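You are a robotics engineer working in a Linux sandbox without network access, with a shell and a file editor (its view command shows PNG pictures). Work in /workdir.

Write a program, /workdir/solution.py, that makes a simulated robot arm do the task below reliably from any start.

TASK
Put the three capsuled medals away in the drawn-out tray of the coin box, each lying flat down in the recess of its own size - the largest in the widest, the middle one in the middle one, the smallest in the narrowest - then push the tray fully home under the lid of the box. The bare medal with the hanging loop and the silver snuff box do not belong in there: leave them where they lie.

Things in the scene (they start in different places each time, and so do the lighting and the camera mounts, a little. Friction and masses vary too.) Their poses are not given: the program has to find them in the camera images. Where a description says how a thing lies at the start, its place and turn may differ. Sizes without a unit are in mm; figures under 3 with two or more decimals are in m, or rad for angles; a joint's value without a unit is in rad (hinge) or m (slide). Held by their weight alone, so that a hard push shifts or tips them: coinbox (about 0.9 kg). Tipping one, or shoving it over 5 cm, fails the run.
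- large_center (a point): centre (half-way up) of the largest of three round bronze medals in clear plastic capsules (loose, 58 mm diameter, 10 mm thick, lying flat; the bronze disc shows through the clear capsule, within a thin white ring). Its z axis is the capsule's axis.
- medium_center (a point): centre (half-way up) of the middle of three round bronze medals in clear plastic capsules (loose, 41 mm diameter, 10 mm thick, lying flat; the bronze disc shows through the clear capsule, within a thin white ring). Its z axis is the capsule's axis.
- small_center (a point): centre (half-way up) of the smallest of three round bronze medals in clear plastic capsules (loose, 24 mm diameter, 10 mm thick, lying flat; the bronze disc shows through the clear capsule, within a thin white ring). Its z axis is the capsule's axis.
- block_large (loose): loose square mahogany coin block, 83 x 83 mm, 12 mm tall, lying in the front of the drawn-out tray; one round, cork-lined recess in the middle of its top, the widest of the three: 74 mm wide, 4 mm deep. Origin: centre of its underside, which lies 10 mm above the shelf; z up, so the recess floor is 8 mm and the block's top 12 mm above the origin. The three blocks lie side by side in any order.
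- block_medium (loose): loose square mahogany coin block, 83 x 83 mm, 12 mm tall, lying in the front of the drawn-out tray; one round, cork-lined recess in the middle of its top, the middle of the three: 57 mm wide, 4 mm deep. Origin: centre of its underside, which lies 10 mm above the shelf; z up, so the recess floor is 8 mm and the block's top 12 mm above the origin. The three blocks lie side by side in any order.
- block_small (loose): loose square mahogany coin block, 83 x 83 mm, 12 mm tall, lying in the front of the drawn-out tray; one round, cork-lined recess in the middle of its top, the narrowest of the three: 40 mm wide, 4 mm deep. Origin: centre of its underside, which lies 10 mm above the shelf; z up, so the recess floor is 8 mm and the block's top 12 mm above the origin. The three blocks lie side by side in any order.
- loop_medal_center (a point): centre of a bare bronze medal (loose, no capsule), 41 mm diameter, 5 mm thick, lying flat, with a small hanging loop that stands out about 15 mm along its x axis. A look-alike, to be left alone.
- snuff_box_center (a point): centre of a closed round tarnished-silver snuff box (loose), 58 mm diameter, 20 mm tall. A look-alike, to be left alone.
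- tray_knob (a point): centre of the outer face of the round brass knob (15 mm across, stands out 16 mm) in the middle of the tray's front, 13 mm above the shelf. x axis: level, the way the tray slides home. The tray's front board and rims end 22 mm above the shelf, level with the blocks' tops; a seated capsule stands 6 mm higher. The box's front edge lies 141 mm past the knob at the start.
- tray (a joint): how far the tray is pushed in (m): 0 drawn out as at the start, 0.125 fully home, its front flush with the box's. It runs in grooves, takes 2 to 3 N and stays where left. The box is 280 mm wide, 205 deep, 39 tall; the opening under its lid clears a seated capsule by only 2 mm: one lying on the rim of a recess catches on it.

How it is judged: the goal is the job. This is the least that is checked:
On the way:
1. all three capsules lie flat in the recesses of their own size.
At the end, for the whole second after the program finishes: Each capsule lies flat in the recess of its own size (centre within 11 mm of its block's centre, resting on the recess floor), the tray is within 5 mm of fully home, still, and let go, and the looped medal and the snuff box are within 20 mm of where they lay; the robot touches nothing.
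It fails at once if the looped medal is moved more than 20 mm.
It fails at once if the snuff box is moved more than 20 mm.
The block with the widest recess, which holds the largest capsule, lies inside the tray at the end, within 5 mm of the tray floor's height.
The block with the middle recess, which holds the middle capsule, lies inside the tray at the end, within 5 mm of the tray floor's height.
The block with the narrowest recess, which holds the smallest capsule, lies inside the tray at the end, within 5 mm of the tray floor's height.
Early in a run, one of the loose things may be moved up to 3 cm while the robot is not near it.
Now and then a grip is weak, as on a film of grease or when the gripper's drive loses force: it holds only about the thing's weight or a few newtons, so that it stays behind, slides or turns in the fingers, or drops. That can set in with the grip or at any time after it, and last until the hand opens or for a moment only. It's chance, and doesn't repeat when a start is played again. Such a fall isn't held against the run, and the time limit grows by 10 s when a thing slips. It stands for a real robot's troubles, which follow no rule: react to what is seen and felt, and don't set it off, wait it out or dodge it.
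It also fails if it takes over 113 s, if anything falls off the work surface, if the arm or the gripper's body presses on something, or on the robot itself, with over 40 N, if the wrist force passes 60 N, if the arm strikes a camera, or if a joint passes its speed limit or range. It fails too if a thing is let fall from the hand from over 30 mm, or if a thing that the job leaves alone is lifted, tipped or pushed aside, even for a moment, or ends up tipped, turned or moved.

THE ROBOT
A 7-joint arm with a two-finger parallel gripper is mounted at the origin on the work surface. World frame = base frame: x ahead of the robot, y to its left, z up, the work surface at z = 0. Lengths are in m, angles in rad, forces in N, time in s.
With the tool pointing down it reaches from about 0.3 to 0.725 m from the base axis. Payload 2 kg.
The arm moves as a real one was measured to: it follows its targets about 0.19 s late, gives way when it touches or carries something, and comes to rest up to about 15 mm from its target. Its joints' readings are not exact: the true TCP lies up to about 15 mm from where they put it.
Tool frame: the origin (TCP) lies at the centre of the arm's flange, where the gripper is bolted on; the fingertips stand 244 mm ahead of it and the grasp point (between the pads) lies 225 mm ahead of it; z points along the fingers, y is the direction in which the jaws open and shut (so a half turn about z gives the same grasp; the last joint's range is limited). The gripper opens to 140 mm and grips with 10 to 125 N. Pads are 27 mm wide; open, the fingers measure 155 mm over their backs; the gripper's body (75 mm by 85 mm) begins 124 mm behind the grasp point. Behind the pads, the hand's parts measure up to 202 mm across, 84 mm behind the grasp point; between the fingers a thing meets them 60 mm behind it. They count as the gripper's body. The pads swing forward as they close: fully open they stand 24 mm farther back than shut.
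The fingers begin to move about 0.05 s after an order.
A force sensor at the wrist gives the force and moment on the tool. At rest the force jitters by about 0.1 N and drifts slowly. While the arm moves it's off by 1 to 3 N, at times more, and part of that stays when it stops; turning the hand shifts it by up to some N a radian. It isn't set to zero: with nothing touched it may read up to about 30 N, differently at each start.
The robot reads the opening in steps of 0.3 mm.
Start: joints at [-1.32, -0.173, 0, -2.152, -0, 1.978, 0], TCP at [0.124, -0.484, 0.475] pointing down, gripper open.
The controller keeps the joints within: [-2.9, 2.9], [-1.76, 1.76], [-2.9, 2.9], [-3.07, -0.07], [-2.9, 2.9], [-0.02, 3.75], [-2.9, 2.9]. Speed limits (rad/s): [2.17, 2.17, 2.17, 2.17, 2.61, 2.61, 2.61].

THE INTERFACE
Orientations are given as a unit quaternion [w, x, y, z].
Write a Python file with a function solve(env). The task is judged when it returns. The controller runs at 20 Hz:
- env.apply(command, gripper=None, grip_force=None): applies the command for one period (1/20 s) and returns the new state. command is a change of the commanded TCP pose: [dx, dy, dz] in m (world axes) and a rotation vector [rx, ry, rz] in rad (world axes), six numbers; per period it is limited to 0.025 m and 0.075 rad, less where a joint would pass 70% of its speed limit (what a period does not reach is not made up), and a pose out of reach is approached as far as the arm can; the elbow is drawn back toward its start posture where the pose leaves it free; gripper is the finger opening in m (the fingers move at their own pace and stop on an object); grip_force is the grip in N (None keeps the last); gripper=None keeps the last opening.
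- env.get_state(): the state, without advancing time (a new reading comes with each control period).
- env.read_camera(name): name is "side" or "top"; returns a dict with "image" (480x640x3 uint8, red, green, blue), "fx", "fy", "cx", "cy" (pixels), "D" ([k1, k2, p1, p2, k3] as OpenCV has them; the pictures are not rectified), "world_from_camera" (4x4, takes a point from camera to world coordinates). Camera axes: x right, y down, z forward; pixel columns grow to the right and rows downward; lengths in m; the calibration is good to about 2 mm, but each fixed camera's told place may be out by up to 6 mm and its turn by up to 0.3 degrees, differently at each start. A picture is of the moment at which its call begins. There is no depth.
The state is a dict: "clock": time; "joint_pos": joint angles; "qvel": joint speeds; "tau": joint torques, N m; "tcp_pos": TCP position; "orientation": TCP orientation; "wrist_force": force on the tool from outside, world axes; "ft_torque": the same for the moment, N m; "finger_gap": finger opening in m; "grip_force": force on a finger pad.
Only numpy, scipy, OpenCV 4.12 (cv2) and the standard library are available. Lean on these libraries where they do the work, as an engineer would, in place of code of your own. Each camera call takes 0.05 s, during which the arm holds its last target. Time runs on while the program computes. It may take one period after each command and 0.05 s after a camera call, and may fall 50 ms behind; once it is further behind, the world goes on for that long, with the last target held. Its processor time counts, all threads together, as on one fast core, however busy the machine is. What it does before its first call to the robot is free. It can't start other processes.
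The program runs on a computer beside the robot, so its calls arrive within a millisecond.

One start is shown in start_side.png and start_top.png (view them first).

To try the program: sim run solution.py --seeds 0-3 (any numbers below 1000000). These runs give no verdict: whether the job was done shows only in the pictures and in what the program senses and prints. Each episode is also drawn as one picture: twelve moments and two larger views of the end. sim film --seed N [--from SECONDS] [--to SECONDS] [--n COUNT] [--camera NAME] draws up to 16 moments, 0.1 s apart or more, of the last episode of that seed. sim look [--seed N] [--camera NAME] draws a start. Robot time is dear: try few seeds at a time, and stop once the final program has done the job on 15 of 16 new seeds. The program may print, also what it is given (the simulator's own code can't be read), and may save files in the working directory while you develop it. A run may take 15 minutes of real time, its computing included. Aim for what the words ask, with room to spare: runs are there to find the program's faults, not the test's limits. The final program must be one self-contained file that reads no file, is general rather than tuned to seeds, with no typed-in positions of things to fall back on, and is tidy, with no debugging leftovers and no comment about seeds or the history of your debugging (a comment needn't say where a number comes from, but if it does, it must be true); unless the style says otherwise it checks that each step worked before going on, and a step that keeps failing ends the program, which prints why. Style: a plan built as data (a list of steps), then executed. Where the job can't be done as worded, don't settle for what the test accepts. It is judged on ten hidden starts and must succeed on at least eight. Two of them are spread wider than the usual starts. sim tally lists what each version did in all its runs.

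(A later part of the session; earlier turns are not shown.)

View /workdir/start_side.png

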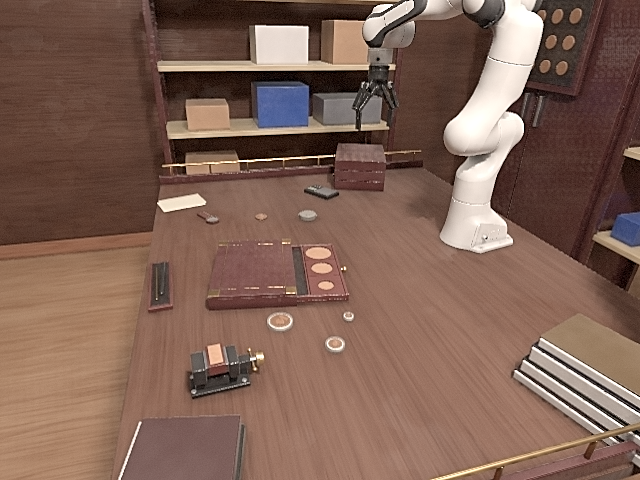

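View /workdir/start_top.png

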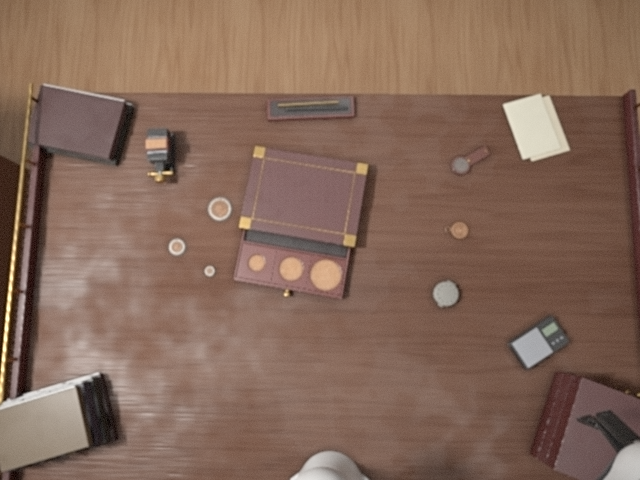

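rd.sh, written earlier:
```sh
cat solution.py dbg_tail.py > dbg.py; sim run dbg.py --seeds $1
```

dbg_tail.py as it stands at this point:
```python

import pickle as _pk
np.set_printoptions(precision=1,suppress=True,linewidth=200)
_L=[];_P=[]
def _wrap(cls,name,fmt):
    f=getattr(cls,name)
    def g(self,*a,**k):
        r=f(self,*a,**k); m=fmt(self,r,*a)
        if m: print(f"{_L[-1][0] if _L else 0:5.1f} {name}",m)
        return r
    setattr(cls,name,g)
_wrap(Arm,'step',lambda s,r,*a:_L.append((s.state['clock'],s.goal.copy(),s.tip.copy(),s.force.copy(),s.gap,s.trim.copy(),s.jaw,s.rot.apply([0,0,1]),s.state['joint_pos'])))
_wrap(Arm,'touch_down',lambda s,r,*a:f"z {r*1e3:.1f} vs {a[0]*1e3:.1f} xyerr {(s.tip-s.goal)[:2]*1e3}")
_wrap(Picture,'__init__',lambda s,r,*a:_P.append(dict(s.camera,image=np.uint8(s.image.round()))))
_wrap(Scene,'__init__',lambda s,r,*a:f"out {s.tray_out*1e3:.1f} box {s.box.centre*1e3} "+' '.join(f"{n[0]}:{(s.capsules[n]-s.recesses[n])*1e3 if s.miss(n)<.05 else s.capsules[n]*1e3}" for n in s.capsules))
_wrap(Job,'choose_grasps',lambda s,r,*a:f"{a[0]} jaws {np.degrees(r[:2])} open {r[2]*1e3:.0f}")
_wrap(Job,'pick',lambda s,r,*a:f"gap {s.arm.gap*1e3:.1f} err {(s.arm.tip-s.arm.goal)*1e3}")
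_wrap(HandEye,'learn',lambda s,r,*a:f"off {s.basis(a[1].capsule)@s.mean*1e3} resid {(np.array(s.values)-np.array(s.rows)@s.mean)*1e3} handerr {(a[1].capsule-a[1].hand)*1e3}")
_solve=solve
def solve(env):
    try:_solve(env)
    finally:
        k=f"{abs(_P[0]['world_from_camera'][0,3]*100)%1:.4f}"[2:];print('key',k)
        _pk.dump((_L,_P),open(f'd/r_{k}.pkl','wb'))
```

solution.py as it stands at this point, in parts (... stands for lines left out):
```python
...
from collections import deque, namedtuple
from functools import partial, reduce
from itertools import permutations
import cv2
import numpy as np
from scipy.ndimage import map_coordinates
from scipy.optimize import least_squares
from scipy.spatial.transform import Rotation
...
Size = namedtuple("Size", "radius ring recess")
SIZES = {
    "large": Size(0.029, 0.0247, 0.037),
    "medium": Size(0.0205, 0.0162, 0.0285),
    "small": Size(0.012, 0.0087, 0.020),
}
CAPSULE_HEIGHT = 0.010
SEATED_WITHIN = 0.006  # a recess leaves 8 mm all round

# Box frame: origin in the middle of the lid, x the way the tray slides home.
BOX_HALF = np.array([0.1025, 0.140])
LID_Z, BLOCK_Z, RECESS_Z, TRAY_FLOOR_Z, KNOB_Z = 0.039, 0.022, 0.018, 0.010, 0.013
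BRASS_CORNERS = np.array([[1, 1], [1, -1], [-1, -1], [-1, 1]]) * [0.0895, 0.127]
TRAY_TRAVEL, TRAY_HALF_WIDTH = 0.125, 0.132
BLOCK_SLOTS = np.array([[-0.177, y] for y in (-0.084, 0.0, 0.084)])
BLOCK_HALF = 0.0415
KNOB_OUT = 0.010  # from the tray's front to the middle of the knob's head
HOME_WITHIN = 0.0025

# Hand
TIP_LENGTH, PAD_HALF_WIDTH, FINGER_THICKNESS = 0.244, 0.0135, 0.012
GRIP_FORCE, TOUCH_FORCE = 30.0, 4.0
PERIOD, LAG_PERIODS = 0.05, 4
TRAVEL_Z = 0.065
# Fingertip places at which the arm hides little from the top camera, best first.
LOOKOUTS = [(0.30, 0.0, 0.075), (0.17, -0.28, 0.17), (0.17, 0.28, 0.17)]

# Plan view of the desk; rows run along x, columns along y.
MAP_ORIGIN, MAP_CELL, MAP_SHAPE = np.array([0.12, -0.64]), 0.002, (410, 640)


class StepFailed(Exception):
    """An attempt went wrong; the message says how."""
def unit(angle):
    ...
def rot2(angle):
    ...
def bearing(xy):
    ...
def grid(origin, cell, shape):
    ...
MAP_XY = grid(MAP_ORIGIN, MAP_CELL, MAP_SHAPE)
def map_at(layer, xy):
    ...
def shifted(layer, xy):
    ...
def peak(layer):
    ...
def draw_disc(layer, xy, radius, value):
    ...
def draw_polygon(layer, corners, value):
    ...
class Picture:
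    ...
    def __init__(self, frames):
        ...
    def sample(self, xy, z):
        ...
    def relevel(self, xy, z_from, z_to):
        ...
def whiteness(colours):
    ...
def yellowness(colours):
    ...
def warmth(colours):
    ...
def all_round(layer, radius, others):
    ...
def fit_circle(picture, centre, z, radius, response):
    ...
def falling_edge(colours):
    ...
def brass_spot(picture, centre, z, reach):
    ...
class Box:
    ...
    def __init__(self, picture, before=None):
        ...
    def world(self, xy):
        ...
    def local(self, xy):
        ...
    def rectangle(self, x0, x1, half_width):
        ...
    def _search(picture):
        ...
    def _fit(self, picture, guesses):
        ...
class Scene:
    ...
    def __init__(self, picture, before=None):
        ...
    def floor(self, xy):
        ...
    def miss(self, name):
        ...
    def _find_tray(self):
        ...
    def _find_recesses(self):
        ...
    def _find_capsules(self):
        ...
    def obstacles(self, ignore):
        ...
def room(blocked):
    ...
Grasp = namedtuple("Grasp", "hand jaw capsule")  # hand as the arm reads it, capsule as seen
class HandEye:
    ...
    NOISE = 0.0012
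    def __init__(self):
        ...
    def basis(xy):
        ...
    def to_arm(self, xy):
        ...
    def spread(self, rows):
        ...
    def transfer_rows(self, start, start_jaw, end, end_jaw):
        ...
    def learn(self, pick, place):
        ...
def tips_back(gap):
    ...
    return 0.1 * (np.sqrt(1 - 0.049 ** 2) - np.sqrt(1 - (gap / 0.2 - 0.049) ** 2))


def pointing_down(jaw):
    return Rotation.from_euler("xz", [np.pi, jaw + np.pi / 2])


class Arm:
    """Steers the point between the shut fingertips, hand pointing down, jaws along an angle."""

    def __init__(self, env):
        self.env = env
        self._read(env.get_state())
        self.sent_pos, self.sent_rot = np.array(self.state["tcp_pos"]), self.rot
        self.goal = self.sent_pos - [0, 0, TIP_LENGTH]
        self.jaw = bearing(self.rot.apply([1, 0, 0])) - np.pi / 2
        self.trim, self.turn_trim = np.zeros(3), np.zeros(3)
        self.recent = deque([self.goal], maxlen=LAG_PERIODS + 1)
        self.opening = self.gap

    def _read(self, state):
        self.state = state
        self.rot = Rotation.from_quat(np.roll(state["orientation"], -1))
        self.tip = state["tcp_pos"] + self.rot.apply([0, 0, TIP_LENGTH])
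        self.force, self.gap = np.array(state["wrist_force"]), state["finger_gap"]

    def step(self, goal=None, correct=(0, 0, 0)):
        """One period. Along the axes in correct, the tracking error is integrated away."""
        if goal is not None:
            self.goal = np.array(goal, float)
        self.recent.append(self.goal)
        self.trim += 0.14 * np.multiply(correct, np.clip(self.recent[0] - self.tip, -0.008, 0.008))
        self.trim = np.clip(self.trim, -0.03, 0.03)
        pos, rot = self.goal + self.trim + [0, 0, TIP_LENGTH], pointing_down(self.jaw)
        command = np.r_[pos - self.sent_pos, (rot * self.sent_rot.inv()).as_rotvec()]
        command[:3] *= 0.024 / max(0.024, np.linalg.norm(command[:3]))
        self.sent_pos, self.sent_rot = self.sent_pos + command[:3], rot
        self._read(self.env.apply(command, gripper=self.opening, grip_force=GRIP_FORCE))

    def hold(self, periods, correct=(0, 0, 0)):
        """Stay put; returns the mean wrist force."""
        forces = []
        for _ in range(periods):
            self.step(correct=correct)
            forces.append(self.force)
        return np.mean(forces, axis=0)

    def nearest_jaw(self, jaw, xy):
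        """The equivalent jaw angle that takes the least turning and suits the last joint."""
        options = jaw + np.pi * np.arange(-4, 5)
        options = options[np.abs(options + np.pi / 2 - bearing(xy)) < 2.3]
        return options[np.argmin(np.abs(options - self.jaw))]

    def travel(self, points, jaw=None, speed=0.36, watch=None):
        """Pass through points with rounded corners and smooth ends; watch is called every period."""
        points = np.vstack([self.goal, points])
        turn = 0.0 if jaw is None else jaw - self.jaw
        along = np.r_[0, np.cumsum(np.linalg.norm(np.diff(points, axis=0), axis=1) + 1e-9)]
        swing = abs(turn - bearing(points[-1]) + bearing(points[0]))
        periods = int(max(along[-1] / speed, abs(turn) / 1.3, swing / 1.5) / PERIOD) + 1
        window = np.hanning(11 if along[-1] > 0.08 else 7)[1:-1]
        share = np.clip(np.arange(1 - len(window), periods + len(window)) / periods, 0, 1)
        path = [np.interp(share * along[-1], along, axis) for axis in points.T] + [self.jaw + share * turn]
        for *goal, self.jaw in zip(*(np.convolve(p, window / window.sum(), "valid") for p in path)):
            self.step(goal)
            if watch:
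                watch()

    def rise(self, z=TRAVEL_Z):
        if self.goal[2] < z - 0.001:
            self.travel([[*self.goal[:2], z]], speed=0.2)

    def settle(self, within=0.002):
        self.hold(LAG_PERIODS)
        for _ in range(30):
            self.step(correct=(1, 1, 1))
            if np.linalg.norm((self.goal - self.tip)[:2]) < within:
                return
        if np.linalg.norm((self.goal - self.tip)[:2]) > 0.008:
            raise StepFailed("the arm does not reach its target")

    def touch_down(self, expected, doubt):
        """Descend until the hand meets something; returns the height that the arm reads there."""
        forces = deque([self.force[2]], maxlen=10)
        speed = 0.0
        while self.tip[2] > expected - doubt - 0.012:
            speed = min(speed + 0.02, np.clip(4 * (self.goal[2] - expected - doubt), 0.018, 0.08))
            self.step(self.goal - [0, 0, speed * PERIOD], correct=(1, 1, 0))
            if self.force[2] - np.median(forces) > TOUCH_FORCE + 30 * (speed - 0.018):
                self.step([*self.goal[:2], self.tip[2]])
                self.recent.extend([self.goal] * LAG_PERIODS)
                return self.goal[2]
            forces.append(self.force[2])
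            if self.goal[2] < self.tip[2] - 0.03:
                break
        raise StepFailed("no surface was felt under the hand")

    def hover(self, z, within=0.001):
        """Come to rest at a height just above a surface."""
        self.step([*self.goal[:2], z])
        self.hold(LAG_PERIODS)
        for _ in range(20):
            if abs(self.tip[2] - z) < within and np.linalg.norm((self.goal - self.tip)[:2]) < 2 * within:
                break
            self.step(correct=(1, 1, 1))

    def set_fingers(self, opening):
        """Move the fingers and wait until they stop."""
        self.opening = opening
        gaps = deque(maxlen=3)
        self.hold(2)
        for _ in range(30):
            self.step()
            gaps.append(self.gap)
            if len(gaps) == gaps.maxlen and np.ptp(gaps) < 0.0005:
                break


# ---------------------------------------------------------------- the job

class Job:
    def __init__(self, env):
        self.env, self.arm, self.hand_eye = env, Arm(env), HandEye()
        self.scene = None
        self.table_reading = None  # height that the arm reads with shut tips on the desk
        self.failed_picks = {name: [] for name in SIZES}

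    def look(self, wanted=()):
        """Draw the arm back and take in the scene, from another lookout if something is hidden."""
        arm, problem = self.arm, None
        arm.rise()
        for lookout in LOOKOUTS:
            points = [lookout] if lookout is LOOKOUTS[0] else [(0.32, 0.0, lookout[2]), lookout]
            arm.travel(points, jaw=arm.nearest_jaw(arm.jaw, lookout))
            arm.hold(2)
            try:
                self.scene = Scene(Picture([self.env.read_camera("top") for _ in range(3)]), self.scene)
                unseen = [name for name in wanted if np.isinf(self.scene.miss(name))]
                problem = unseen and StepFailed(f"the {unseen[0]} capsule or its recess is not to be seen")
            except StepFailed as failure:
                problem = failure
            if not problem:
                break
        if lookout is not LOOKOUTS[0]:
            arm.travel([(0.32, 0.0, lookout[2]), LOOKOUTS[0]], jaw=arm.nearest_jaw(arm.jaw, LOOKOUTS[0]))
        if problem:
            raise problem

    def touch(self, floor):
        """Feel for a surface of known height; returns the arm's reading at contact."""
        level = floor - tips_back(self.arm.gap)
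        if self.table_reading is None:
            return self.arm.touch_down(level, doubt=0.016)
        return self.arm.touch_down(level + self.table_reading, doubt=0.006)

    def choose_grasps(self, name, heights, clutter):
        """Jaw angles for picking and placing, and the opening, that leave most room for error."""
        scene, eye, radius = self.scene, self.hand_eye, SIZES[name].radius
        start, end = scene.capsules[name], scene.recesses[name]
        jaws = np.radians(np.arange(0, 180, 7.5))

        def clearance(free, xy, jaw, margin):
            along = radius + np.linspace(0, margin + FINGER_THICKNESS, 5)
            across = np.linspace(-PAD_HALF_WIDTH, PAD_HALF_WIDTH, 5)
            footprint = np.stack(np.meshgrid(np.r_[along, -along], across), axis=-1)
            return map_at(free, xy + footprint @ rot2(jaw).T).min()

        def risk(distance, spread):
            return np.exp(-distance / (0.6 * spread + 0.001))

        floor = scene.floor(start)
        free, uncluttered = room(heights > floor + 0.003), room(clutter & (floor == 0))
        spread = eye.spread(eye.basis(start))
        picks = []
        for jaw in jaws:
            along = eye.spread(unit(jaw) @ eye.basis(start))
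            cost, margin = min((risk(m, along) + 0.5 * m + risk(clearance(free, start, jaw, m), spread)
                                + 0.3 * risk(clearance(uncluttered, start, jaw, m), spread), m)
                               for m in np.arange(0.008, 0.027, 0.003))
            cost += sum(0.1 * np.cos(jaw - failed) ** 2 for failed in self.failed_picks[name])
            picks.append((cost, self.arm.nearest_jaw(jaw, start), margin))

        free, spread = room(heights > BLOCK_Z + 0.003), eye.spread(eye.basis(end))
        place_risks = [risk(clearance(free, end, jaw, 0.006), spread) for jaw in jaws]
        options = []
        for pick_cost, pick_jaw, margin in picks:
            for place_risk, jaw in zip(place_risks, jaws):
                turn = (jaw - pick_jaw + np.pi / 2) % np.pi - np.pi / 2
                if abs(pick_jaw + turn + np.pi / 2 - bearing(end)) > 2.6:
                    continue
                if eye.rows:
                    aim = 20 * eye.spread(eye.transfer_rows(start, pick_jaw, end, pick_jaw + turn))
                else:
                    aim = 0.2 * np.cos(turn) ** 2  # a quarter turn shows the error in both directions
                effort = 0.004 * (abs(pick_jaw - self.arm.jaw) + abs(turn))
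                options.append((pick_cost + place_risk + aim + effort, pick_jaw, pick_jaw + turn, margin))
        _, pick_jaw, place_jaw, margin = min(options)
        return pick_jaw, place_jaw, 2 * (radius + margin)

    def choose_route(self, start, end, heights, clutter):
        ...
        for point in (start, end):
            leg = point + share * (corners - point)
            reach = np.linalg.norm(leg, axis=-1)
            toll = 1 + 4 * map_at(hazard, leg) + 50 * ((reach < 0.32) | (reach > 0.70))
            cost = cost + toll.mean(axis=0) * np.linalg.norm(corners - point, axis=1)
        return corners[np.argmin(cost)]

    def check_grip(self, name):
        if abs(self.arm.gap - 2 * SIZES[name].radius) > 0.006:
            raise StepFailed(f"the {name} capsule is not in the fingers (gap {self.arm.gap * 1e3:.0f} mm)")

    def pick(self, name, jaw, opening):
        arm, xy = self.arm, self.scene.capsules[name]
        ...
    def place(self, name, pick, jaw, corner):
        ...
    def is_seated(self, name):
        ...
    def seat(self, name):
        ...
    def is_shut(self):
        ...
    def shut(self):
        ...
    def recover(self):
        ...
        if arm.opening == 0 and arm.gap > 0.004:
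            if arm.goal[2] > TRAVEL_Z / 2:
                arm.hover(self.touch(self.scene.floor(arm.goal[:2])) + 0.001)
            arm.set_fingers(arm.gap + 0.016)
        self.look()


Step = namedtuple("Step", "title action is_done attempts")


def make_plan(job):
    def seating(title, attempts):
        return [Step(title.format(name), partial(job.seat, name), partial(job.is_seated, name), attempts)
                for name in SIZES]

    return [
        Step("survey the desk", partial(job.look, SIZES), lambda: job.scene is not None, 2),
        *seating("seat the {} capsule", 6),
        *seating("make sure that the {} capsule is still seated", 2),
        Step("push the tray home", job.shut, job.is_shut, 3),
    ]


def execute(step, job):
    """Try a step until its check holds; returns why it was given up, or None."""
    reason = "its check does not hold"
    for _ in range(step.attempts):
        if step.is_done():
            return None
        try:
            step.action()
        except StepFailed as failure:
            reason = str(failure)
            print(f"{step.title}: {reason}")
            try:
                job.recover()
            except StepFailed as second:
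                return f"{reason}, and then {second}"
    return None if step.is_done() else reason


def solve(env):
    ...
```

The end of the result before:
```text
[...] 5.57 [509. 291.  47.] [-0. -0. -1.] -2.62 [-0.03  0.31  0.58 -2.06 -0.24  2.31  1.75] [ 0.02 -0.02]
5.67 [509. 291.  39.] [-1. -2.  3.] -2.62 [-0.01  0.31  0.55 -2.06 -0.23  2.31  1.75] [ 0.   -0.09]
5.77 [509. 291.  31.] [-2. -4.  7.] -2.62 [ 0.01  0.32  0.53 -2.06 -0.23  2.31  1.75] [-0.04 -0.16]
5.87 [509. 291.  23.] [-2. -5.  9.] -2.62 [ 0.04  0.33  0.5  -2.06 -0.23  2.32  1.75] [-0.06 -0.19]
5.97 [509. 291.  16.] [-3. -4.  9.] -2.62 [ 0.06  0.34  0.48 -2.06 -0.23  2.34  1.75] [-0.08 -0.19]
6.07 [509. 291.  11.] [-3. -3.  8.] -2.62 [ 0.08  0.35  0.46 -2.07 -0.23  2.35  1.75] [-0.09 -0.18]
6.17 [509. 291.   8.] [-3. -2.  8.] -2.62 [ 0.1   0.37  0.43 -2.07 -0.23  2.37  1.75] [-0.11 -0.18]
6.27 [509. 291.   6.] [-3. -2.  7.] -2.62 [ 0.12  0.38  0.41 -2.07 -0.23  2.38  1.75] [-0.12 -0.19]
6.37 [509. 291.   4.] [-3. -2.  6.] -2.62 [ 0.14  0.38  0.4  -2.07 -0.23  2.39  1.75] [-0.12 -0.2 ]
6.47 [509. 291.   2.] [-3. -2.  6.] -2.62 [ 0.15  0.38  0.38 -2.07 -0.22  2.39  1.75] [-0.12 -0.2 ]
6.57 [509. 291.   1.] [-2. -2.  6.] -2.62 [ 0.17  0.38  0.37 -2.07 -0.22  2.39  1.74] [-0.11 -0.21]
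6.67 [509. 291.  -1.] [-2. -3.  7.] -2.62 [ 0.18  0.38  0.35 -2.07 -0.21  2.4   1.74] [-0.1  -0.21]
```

```bash
cd /workdir; python3 - <<'E'
s=open('solution.py').read()
def rep(a,b):
    global s
    assert s.count(a)==1,a
    s=s.replace(a,b)
rep('''SEATED_WITHIN = 0.006  # a recess leaves 8 mm all round''','''AIM_WITHIN, SEATED_WITHIN = 0.006, 0.007  # a recess leaves 8 mm all round''')
rep('''GRIP_FORCE, TOUCH_FORCE = 30.0, 4.0
PERIOD, LAG_PERIODS = 0.05, 4
TRAVEL_Z = 0.065
# Fingertip places at which the arm hides little from the top camera, best first.
LOOKOUTS = [(0.30, 0.0, 0.075), (0.17, -0.28, 0.17), (0.17, 0.28, 0.17)]
''','''GRIP_FORCE, GRIP_SQUASH = 30.0, 0.003  # the gap reads this much less than the thing held
FIRM_TOUCH, LIGHT_TOUCH, JAM_FORCE = 4.0, 1.5, 9.0  # about 2 N on the open tray rock the box
PERIOD, LAG_PERIODS = 0.05, 4
TRAVEL_Z, TRAVEL_SPEED, CREEP_SPEED = 0.065, 0.31, 0.018
WRIST_SLACK = 0.011  # tilt that friction in the wrist swallows when the hand moves up or down
# Fingertip places at which the arm hides little from the top camera, best first.
LOOKOUTS = np.array([(0.30, 0.0, 0.075), (0.22, -0.32, 0.17), (0.22, 0.32, 0.17)])
''')
a=s.index('class Arm:');b=s.index('    def hold(')
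s=s[:a]+'''class Arm:
    """Steers the point between the shut fingertips, hand pointing down, jaws along an angle."""

    def __init__(self, env):
        self.env = env
        self.forces = deque(maxlen=30)
        self._read(env.get_state())
        self.sent_pos, self.sent_rot = np.array(self.state["tcp_pos"]), self.rot
        self.goal, self.jaw, self.opening = self.sent_pos - [0, 0, TIP_LENGTH], self.jaw_read, self.gap
        self.trim, self.lean = np.zeros(3), 0.0
        self.recent = deque([self.goal], maxlen=LAG_PERIODS + 1)

    def _read(self, state):
        self.state = state
        self.rot = Rotation.from_quat(np.roll(state["orientation"], -1))
        self.tip = state["tcp_pos"] + self.rot.apply([0, 0, TIP_LENGTH])
        self.jaw_read = bearing(self.rot.apply([1, 0, 0])) - np.pi / 2
        self.gap = state["finger_gap"]
        self.forces.append(np.array(state["wrist_force"]))

    def force(self):
        return np.mean(list(self.forces)[-2:], axis=0)

    def step(self, goal=None, correct=(0, 0, 0)):
        """One period. Along the axes in correct, the tracking error is integrated away."""
        if goal is not None:
            self.goal = np.array(goal, float)
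        self.recent.append(self.goal)
        self.trim += 0.14 * np.multiply(correct, np.clip(self.recent[0] - self.tip, -0.008, 0.008))
        self.trim = np.clip(self.trim, -0.06, 0.06)
        lean = Rotation.from_rotvec([*(self.lean * unit(bearing(self.goal) + np.pi / 2)), 0])
        pos, rot = self.goal + self.trim + [0, 0, TIP_LENGTH], lean * pointing_down(self.jaw)
        command = np.r_[pos - self.sent_pos, (rot * self.sent_rot.inv()).as_rotvec()]
        command[:3] *= 0.024 / max(0.024, np.linalg.norm(command[:3]))
        self.sent_pos, self.sent_rot = self.sent_pos + command[:3], rot
        self._read(self.env.apply(command, gripper=self.opening, grip_force=GRIP_FORCE))

'''+s[b:]
rep('''    def hold(self, periods, correct=(0, 0, 0)):
        """Stay put; returns the mean wrist force."""
        forces = []
        for _ in range(periods):
            self.step(correct=correct)
            forces.append(self.force)
        return np.mean(forces, axis=0)
''','''    def hold(self, periods):
        for _ in range(periods):
            self.step()
''')
rep("speed=0.36, watch","speed=TRAVEL_SPEED, watch")
a=s.index('    def rise(');b=s.index('    def set_fingers')
s=s[:a]+'''    def rise(self, z=TRAVEL_Z):
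        if self.goal[2] < z - 0.001:
            self.lean = WRIST_SLACK
            self.travel([[*self.goal[:2], z]], speed=0.2)

    def approach(self, point, jaw, via=(), watch=None):
        """Travel to a point and settle there, ready to descend; returns the error that is left."""
        self.lean = -WRIST_SLACK
        self.travel([*via, point], jaw, watch=watch)
        self.hold(LAG_PERIODS)
        for _ in range(40):
            self.step(correct=(1, 1, 1))
            error = np.linalg.norm((self.goal - self.tip)[:2])
            if error < 0.003:
                break
        return error

    def creep(self, z, force=np.inf, slow_below=np.inf):
        """Move straight up or down until the arm reads z or feels a force; says if it felt one."""
        way, speed, felt = np.sign(z - self.tip[2]), 0.0, False
        self.lean = way * WRIST_SLACK
        while way * (z - self.tip[2]) > 0.0007 and way * (self.goal[2] - self.tip[2]) < 0.03 and not felt:
            speed = min(speed + 0.02, np.clip(4 * (self.goal[2] - slow_below), CREEP_SPEED, 0.08))
            self.step(self.goal + [0, 0, way * speed * PERIOD], correct=(1, 1, 0))
            shaking = 0.0 if self.tip[2] < slow_below else 2.0
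            felt = self.force()[2] - np.median(self.forces, axis=0)[2] > force + shaking
        lead = way * (speed * LAG_PERIODS * PERIOD + 0.001 * felt)
        self.trim[2] += self.goal[2] - lead - self.tip[2]
        self.goal = np.r_[self.goal[:2], self.tip[2]]
        self.recent.extend([self.goal] * LAG_PERIODS)
        self.step()
        return felt

'''+s[b:]
a=s.index('class Job:');b=s.index('    def choose_grasps')
s=s[:a]+'''class Job:
    def __init__(self, env):
        self.env, self.arm, self.hand_eye = env, Arm(env), HandEye()
        self.scene = None
        self.desk_z = None  # height that the arm reads with shut tips on the desk by the tray
        self.failed_jaws = {name: [] for name in SIZES}

    def observe(self, wanted=()):
        frames = [self.env.read_camera("top") for _ in range(3)]
        self.scene = Scene(Picture(frames), self.scene)
        for name in wanted:
            if np.isinf(self.scene.miss(name)):
                raise StepFailed(f"the {name} capsule or its recess is not to be seen")

    def via_front(self, xy, z):
        """A way point that keeps sideways swings away from the base, where they throw the elbow out."""
        return [] if abs(bearing(xy)) < 0.3 else [[*(0.42 * unit(bearing(xy) / 3)), z]]

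    def look(self, wanted=()):
        """Draw the arm back and take in the scene, from another lookout if something is hidden."""
        arm, (home, *others) = self.arm, LOOKOUTS
        arm.rise()
        # At these angles the housing on the wrist does not hang over the tray.
        jaws = np.clip(arm.jaw, *np.radians([[-215, 10], [-100, 35]]))
        arm.travel([*self.via_front(arm.goal, arm.goal[2]), home], jaws[np.argmin(np.abs(jaws - arm.jaw))])
        arm.hold(2)
        try:
            return self.observe(wanted)
        except StepFailed as failure:
            problem = failure
        for lookout in others:
            jaw, front = arm.jaw, [0.40, 0.0, lookout[2]]
            arm.travel([front, lookout], jaw + bearing(lookout))
            arm.hold(2)
            try:
                return self.observe(wanted)
            except StepFailed as failure:
                problem = failure
            finally:
                arm.travel([front, [*front[:2], home[2]]], jaw)
        raise problem

    def go_over(self, xy, jaw, z=TRAVEL_Z):
        """Bring the empty hand over a place that the camera has shown."""
        target = self.hand_eye.to_arm(xy)
        if self.arm.approach([*target, z], jaw, self.via_front(target, z)) > 0.008:
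            raise StepFailed("the arm does not reach its target")

    def reading(self, height, gap):
        """What the arm reads when fingertips this far apart are at a height."""
        return self.desk_z + height - tips_back(gap)

    def feel_desk(self):
        """Touch the bare desk near the tray, so that the tray itself need never be pressed on."""
        arm, scene = self.arm, self.scene
        heights, clutter = scene.obstacles(ignore=None)
        tray = scene.box.world(BLOCK_SLOTS[1])
        cost = (np.linalg.norm(MAP_XY - tray, axis=-1)
                + 2 * np.abs(np.linalg.norm(MAP_XY, axis=-1) - np.linalg.norm(tray))
                + 20 * np.maximum(0.075 - room(heights > 0), 0) + 10 * np.maximum(0.06 - room(clutter), 0))
        spot, _ = peak(-cost)
        arm.opening = 0.0
        arc = [[*(0.48 * unit(b)), z] for b, z in
               zip(np.linspace(bearing(arm.goal), bearing(spot), 4)[1:-1], (arm.goal[2], 0.12))]
        arm.approach([*spot, TRAVEL_Z], arm.nearest_jaw(bearing(spot) - np.pi / 2, spot), arc)
        if not arm.creep(-0.03, FIRM_TOUCH, slow_below=0.018):
            raise StepFailed("the desk was not felt")
        self.desk_z = arm.goal[2]
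        self.look(SIZES)

'''+s[b:]
s=s.replace("failed_picks","failed_jaws")
a=s.index('    def check_grip');b=s.index('Step = namedtuple')
s=s[:a]+'''    def check_held(self, name):
        if self.arm.gap < 0.004:
            raise StepFailed(f"the {name} capsule slipped from the fingers")

    def pick(self, name, jaw, opening):
        """Grip a capsule; returns the grasp and how far the capsule hangs below the fingertips."""
        arm, xy, diameter = self.arm, self.scene.capsules[name], 2 * SIZES[name].radius
        floor = self.scene.floor(xy)
        self.failed_jaws[name].append(jaw)
        arm.opening = opening
        self.go_over(xy, jaw, self.desk_z + TRAVEL_Z)
        if floor in (BLOCK_Z, TRAY_FLOOR_Z):
            shut_on_floor = self.reading(floor, diameter)
            arm.creep(shut_on_floor + 0.0015, LIGHT_TOUCH, slow_below=shut_on_floor + 0.012)
        else:
            expected = self.reading(floor, opening)
            if not arm.creep(expected - 0.02, FIRM_TOUCH, slow_below=expected + 0.008):
                raise StepFailed("the desk was not felt")
            if arm.goal[2] > expected + 0.012:
                raise StepFailed(f"a finger met something on the way down to the {name} capsule")
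            shut_on_floor = arm.goal[2] + tips_back(opening) - tips_back(diameter)
            arm.creep(shut_on_floor + 0.0015)
        arm.set_fingers(0.0)
        if not -0.009 < arm.gap + GRIP_SQUASH - diameter < 0.005:
            gap = arm.gap
            arm.set_fingers(gap + 0.012)
            raise StepFailed(f"the fingers closed to {gap * 1e3:.0f} mm, not on the {name} capsule")
        self.failed_jaws[name].clear()
        return Grasp(arm.tip[:2], arm.jaw_read, xy), arm.tip[2] - shut_on_floor

    def place(self, name, pick, overhang, jaw, corner):
        """Carry the held capsule to its recess and let it go just above the cork."""
        arm, eye, diameter = self.arm, self.hand_eye, 2 * SIZES[name].radius
        off_centre = (eye.to_arm(pick.capsule) - pick.hand) @ unit(pick.jaw + np.pi / 2)
        across = unit(pick.jaw + jaw - arm.jaw + np.pi / 2)
        target = eye.to_arm(self.scene.recesses[name]) - off_centre * across
        level = self.reading(LID_Z + 0.018, diameter)
        via = [[*corner, level]]
        if np.linalg.norm(target - pick.hand) < 0.04:
            level, via = self.reading(BLOCK_Z + 0.018, diameter), []
        arm.rise(level)
        arm.approach([*target, level], jaw, via, watch=partial(self.check_held, name))
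        self.check_held(name)
        # Until the hand-eye error is known the capsule may well come down on the rim.
        underside = RECESS_Z + 0.002 if eye.rows else BLOCK_Z + 0.0005
        release = self.reading(max(underside + overhang, BLOCK_Z + 0.0015), diameter)
        arm.creep(release, LIGHT_TOUCH, slow_below=release + 0.012)
        for _ in range(12):
            if np.linalg.norm((arm.goal - arm.tip)[:2]) < 0.0015:
                break
            arm.step(correct=(1, 1, 0))
        self.check_held(name)
        hand, jaw, gap = arm.tip[:2], arm.jaw_read, arm.gap
        arm.set_fingers(diameter + 0.012)
        return hand, jaw, gap

    def is_seated(self, name, within):
        return self.scene.miss(name) < within

    def seat(self, name):
        if np.isinf(self.scene.miss(name)):
            return self.look([name])
        heights, clutter = self.scene.obstacles(ignore=name)
        pick_jaw, place_jaw, opening = self.choose_grasps(name, heights, clutter)
        corner = self.choose_route(self.scene.capsules[name], self.scene.recesses[name], heights, clutter)
        pick, overhang = self.pick(name, pick_jaw, opening)
        first_gap = self.arm.gap
        hand, jaw, last_gap = self.place(name, pick, overhang, place_jaw, corner)
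        self.look([name])
        if self.scene.miss(name) < 0.05 and abs(last_gap - first_gap) < 0.002:
            self.hand_eye.learn(pick, Grasp(hand, jaw, self.scene.capsules[name]))

    def is_shut(self):
        return self.scene.tray_out < HOME_WITHIN

    def shut(self):
        """Push on the tray's front with one finger on each side of the knob."""
        arm, box = self.arm, self.scene.box
        home, ahead = -BOX_HALF[0] - PAD_HALF_WIDTH, unit(box.angle)
        start = box.world([home - self.scene.tray_out - 0.020, 0])
        end = self.hand_eye.to_arm(box.world([home + 0.003, 0]))
        arm.opening = 0.05
        self.go_over(start, arm.nearest_jaw(box.angle + np.pi / 2, start), self.desk_z + TRAVEL_Z)
        z = self.reading(0.006, arm.opening)
        if arm.creep(z, FIRM_TOUCH, slow_below=z + 0.006) and arm.goal[2] > z + 0.006:
            raise StepFailed("a finger met something in front of the tray")
        idle, speed = np.median(arm.forces, axis=0), 0.0
        line = (end - arm.goal[:2]) / np.linalg.norm(end - arm.goal[:2])
        while (end - arm.tip[:2]) @ ahead > 0 and (end - arm.goal[:2]) @ ahead > -0.02:
            speed = min(speed + 0.003, np.clip(3 * ((end - arm.goal[:2]) @ ahead - 0.01), 0.018, 0.05))
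            arm.step(arm.goal + [*(speed * PERIOD * line), 0], correct=(0.5, 0.5, 1))
            if (idle - arm.force())[:2] @ ahead > JAM_FORCE:
                break
        arm.step([*arm.tip[:2], z])
        arm.travel([[*(arm.tip[:2] - 0.025 * ahead), z + 0.008]], speed=0.15)
        self.look()


'''+s[b:]
a=s.index('def make_plan');b=s.index('def execute')
s=s[:a]+'''def make_plan(job):
    def seating(title, within, attempts):
        return [Step(title.format(name), partial(job.seat, name), partial(job.is_seated, name, within),
                     attempts) for name in SIZES]

    return [
        Step("find the box", job.observe, lambda: job.scene is not None, 2),
        Step("feel the height of the desk", job.feel_desk, lambda: job.desk_z is not None, 2),
        *seating("seat the {} capsule", AIM_WITHIN, 6),
        *seating("keep the {} capsule seated", SEATED_WITHIN, 2),
        Step("push the tray home", job.shut, job.is_shut, 3),
    ]


'''+s[b:]
rep("job.recover()","job.look()")
open('solution.py','w').write(s)
d=open('dbg_tail.py').read()
d=d.replace("s.force.copy()","s.forces[-1].copy()").replace('''_wrap(Arm,'touch_down',lambda s,r,*a:f"z {r*1e3:.1f} vs {a[0]*1e3:.1f} xyerr''','''_wrap(Arm,'creep',lambda s,r,*a:f"felt {r} z {s.goal[2]*1e3:.1f} vs {a[0]*1e3:.1f} trim {s.trim*1e3} xyerr''').replace('''f"gap {s.arm.gap*1e3:.1f} err''','''f"gap {s.arm.gap*1e3:.1f} overhang {r[1]*1e3:.1f} err''')
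open('dbg_tail.py','w').write(d)
E
bash rd.sh 2-3
```

```text
seed 2: ran (65.75 s, 0.45 s of it while the program computed)
  peaks (forces smoothed over 0.04 s; joint_speed as a share of its limit): {'wrist_N': 7.69, 'joint_speed': 0.56}
  printed:
      0.0 __init__ out 125.4 box [745.2  -4.3] l:[678.2 237.4] m:[ 371.6 -359.7] s:[456.2 365.2]
      6.2 creep felt True z 2.3 vs -30.0 trim [-2.8  3.5 -3.3] xyerr [-0.4  0.1]
      8.3 __init__ out 125.4 box [745.4  -4.4] l:[678.2 237.3] m:[ 381.  -332.5] s:[456.3 365.2]
      8.3 choose_grasps large jaws [-135. -225.] open 110
     13.6 creep felt True z -9.3 vs -31.0 trim [ 4.6  4.9 -8.1] xyerr [1.3 0. ]
     15.2 creep felt False z 2.6 vs 2.8 trim [-5.7  1.8  4.3] xyerr [5.2 1.8]
     15.6 pick gap 55.3 overhang 3.8 err [2.4 0.9 2.5]
     20.1 creep felt False z 26.5 vs 25.8 trim [ 2.1 -1.6 -0.7] xyerr [0.6 0.6]
     22.2 __init__ out 125.4 box [745.3  -4.4] l:[-0.9  4.9] m:[ 381.  -332.4] s:[456.3 365.1]
     22.2 learn off [0.9 5.8] resid [ 0.3 -0.4] handerr [-0.6  4.7]
     22.2 choose_grasps medium jaws [-217.5 -157.5] open 87
     27.7 creep felt True z -4.5 vs -25.3 trim [ 1.7 -1.1 -1.8] xyerr [ 1.9 -1.3]
     28.8 creep felt False z 3.3 vs 3.5 trim [-4.8  2.7  5.7] xyerr [ 2.5 -1.1]
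     29.2 pick gap 38.2 overhang 3.5 err [0.9 0.7 2.3]
     34.0 creep felt False z 25.0 vs 24.7 trim [ 4.7 -0.5 -1. ] xyerr [ 2.  -0.4]
     36.7 __init__ out 125.5 box [745.4  -4.4] l:[-0.8  4.8] m:[ 4.  -3.1] s:[456.3 365.1]
     36.7 learn off [0.8 5.8] resid [ 0.3 -0.1 -0.   0.5] handerr [2.  2.9]
     36.7 choose_grasps small jaws [-172.5 -172.5] open 64
     42.5 creep felt True z -0.5 vs -21.3 trim [-0.8  5.7 -1.7] xyerr [1.7 1.7]
     43.4 creep felt False z 4.4 vs 4.4 trim [-5.6  0.8  6. ] xyerr [3.1 2.4]
     43.8 pick gap 20.9 overhang 4.2 err [2.2 1.7 2.7]
     48.7 creep felt False z 26.3 vs 26.3 trim [ 4.4 -2.4 -1.7] xyerr [1.7 0.4]
     51.6 __init__ out 125.4 box [745.4  -4.4] l:[-0.7  4.8] m:[ 3.9 -3.1] s:[3.9 3.5]
     51.6 learn off [3.  7.4] resid [ 0.2 -0.   0.4  0.  -0.7 -0.5] handerr [3.8 7.1]
     57.1 creep felt False z 6.5 vs 6.4 trim [ 2.9  2.3 -2.6] xyerr [ 1.8 -0.2]
     64.3 __init__ out 0.3 box [750.8  -1.3] 
    The three capsules are seated and the tray is home.
    key 9778
seed 3: ran (106.17 s, 1.23 s of it while the program computed)
  peaks (forces smoothed over 0.04 s; joint_speed as a share of its limit): {'wrist_N': 5.53, 'joint_speed': 0.52}
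  printed:
      0.0 __init__ out 125.1 box [744.5 -12.2] l:[464.5 525.2] m:[519.6 171.3] s:[ 486.  -200.6]
      5.1 creep felt True z 2.3 vs -30.0 trim [-1.2 -0.2 -2.4] xyerr [-0.3 -0.6]
      7.5 __init__ out 125.2 box [744.5 -12.2] l:[444.5 525.8] m:[519.6 171.3] s:[ 486.  -200.6]
      7.5 choose_grasps large jaws [-142.5 -232.5] open 110
     12.2 creep felt True z -9.2 vs -31.1 trim [ 0.7  9.1 -1.4] xyerr [0.6 1.1]
     13.4 creep felt False z 2.8 vs 2.8 trim [-6.6 -1.7  4.6] xyerr [3.3 3.9]
     13.8 pick gap 55.3 overhang 3.8 err [0.8 0.7 2.4]
     18.8 creep felt False z 26.0 vs 25.8 trim [6.5 1.2 0.7] xyerr [0.7 0.7]
     20.9 __init__ out 125.1 box [744.5 -12.2] l:[-8.3 -0.1] m:[519.6 171.3] s:[ 486.  -200.7]
     20.9 learn off [-4.1  2.3] resid [0.  0.2] handerr [-7.6 -0.4]
     20.9 choose_grasps large jaws [-210.  -232.5] open 86
     25.8 creep felt False z 22.9 vs 22.9 trim [ 4.4  3.2 -1.9] xyerr [2.  0.3]
     26.1 pick gap 55.3 overhang -0.3 err [ 2.3  0.6 -1.7]
     30.0 creep felt False z 22.8 vs 22.9 trim [ 7.4  3.2 -0.1] xyerr [-0.6 -0.4]
     32.2 __init__ out 123.2 box [744.7 -12.3] l:[4.4 4.8] m:[519.6 171.3] s:[ 486.  -200.6]
     32.2 learn off [-3.4 -0.3] resid [ 2.6  0.4 -2.  -0.6] handerr [-1.4 -1.4]
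     32.2 choose_grasps large jaws [-52.5 -52.5] open 80
     38.5 creep felt False z 23.2 vs 22.9 trim [ 3.9  0.7 -2.4] xyerr [1.9 0.4]
     38.8 pick gap 55.3 overhang 0.9 err [ 3.9  0.2 -0.8]
     42.1 creep felt False z 23.6 vs 22.9 trim [ 7.1 -1.  -0.6] xyerr [ 0.7 -0.1]
     44.3 __init__ out 123.0 box [744.7 -12.3] l:[-3.6 -6.1] m:[519.6 171.3] s:[ 486.  -200.6]
     44.3 learn off [-3.3  1.9] resid [ 0.9  0.3 -3.7 -1.1 -0.3  1.5] handerr [-6.   0.2]
     44.3 choose_grasps large jaws [-52.5 -52.5] open 80
     49.3 creep felt False z 22.9 vs 22.9 trim [ 3.5  1.3 -2.5] xyerr [2.  0.4]
     49.6 pick gap 55.0 overhang 0.5 err [ 4.   0.2 -0.9]
     53.1 creep felt False z 22.9 vs 22.9 trim [ 6.7  2.8 -0.7] xyerr [0.3 0.1]
     55.3 __init__ out 123.1 box [744.7 -12.3] l:[5.9 2.8] m:[519.6 171.4] s:[ 486.  -200.6]
     55.3 learn off [-3.2  2. ] resid [ 0.8  0.3 -3.8 -1.1 -0.2  1.5 -0.1  2.2] handerr [-4.3  1.3]
     55.3 choose_grasps large jaws [-52.5 -52.5] open 80
     60.2 creep felt False z 23.6 vs 22.9 trim [ 4.  -1.5 -2.4] xyerr [ 2.  -0.1]
     60.5 pick gap 55.3 overhang 1.2 err [ 3.5 -0.5 -1. ]
     63.8 creep felt False z 22.7 vs 22.9 trim [ 7.   0.6 -0.4] xyerr [ 1.2 -0.3]
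     66.0 __init__ out 123.1 box [744.8 -12.3] l:[0.5 1.7] m:[519.6 171.3] s:[ 486.  -200.6]
     66.0 learn off [-3.2  2.1] resid [ 0.8  0.3 -3.8 -1.1 -0.2  1.5 -0.1  2.2 -0.1  1.4] handerr [-4.2  1.5]
     66.0 choose_grasps medium jaws [-37.5 -52.5] open 63
     71.3 creep felt True z -0.2 vs -21.2 trim [ 1.8 -0.5 -4.3] xyerr [2.1 0.5]
     72.3 creep felt False z 3.1 vs 3.7 trim [-4.1 -2.1  5.8] xyerr [3.1 1. ]
     72.7 pick gap 38.2 overhang 4.3 err [3.1 0.7 3.3]
     76.8 creep felt False z 26.0 vs 25.4 trim [ 4.4 -0.1 -1.6] xyerr [2.  0.2]
     79.7 __init__ out 123.0 box [744.8 -12.3] l:[0.6 2. ] m:[4.7 2.9] s:[ 486.  -200.6]
     79.7 learn off [-3.4  2.2] resid [ 0.7  0.4 -3.9 -1.2 -0.1  1.5  0.   2.3 -0.1  1.3 -0.2  1.1] handerr [-2.7  3. ]
     79.7 choose_grasps small jaws [-67.5 -67.5] open 52
     84.9 creep felt True z 0.6 vs -19.9 trim [ 1.8 -0.4 -1.9] xyerr [ 2.  -0.8]
     85.8 creep felt False z 3.4 vs 4.1 trim [-3.1  1.2  6.1] xyerr [ 3.  -0.6]
     86.1 pick gap 20.9 overhang 4.1 err [ 3.5 -0.9  3.3]
     90.2 creep felt False z 26.7 vs 26.2 trim [ 4.7 -1.7 -1.7] xyerr [ 1.6 -0.4]
     93.0 __init__ out 123.0 box [744.7 -12.3] l:[0.6 1.5] m:[4.7 2.9] s:[ 3.9 -0.6]
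     93.0 learn off [-3.7  2. ] resid [ 0.7  0.4 -4.  -1.2 -0.   1.5  0.1  2.3 -0.   1.4 -0.2  1.1 -0.2  0. ] handerr [-6.8  0.9]
     97.7 creep felt False z 6.3 vs 6.4 trim [ 2.5 -0.5 -2.5] xyerr [ 1.7 -0.7]
    104.7 __init__ out 0.6 box [749.1 -10.8] 
    The three capsules are seated and the tray is home.
    key 2808
seed 2 drawn, picture: /workdir/pics/film_5_2.png
seed 3 drawn, picture: /workdir/pics/film_5_3.png
2 run
```

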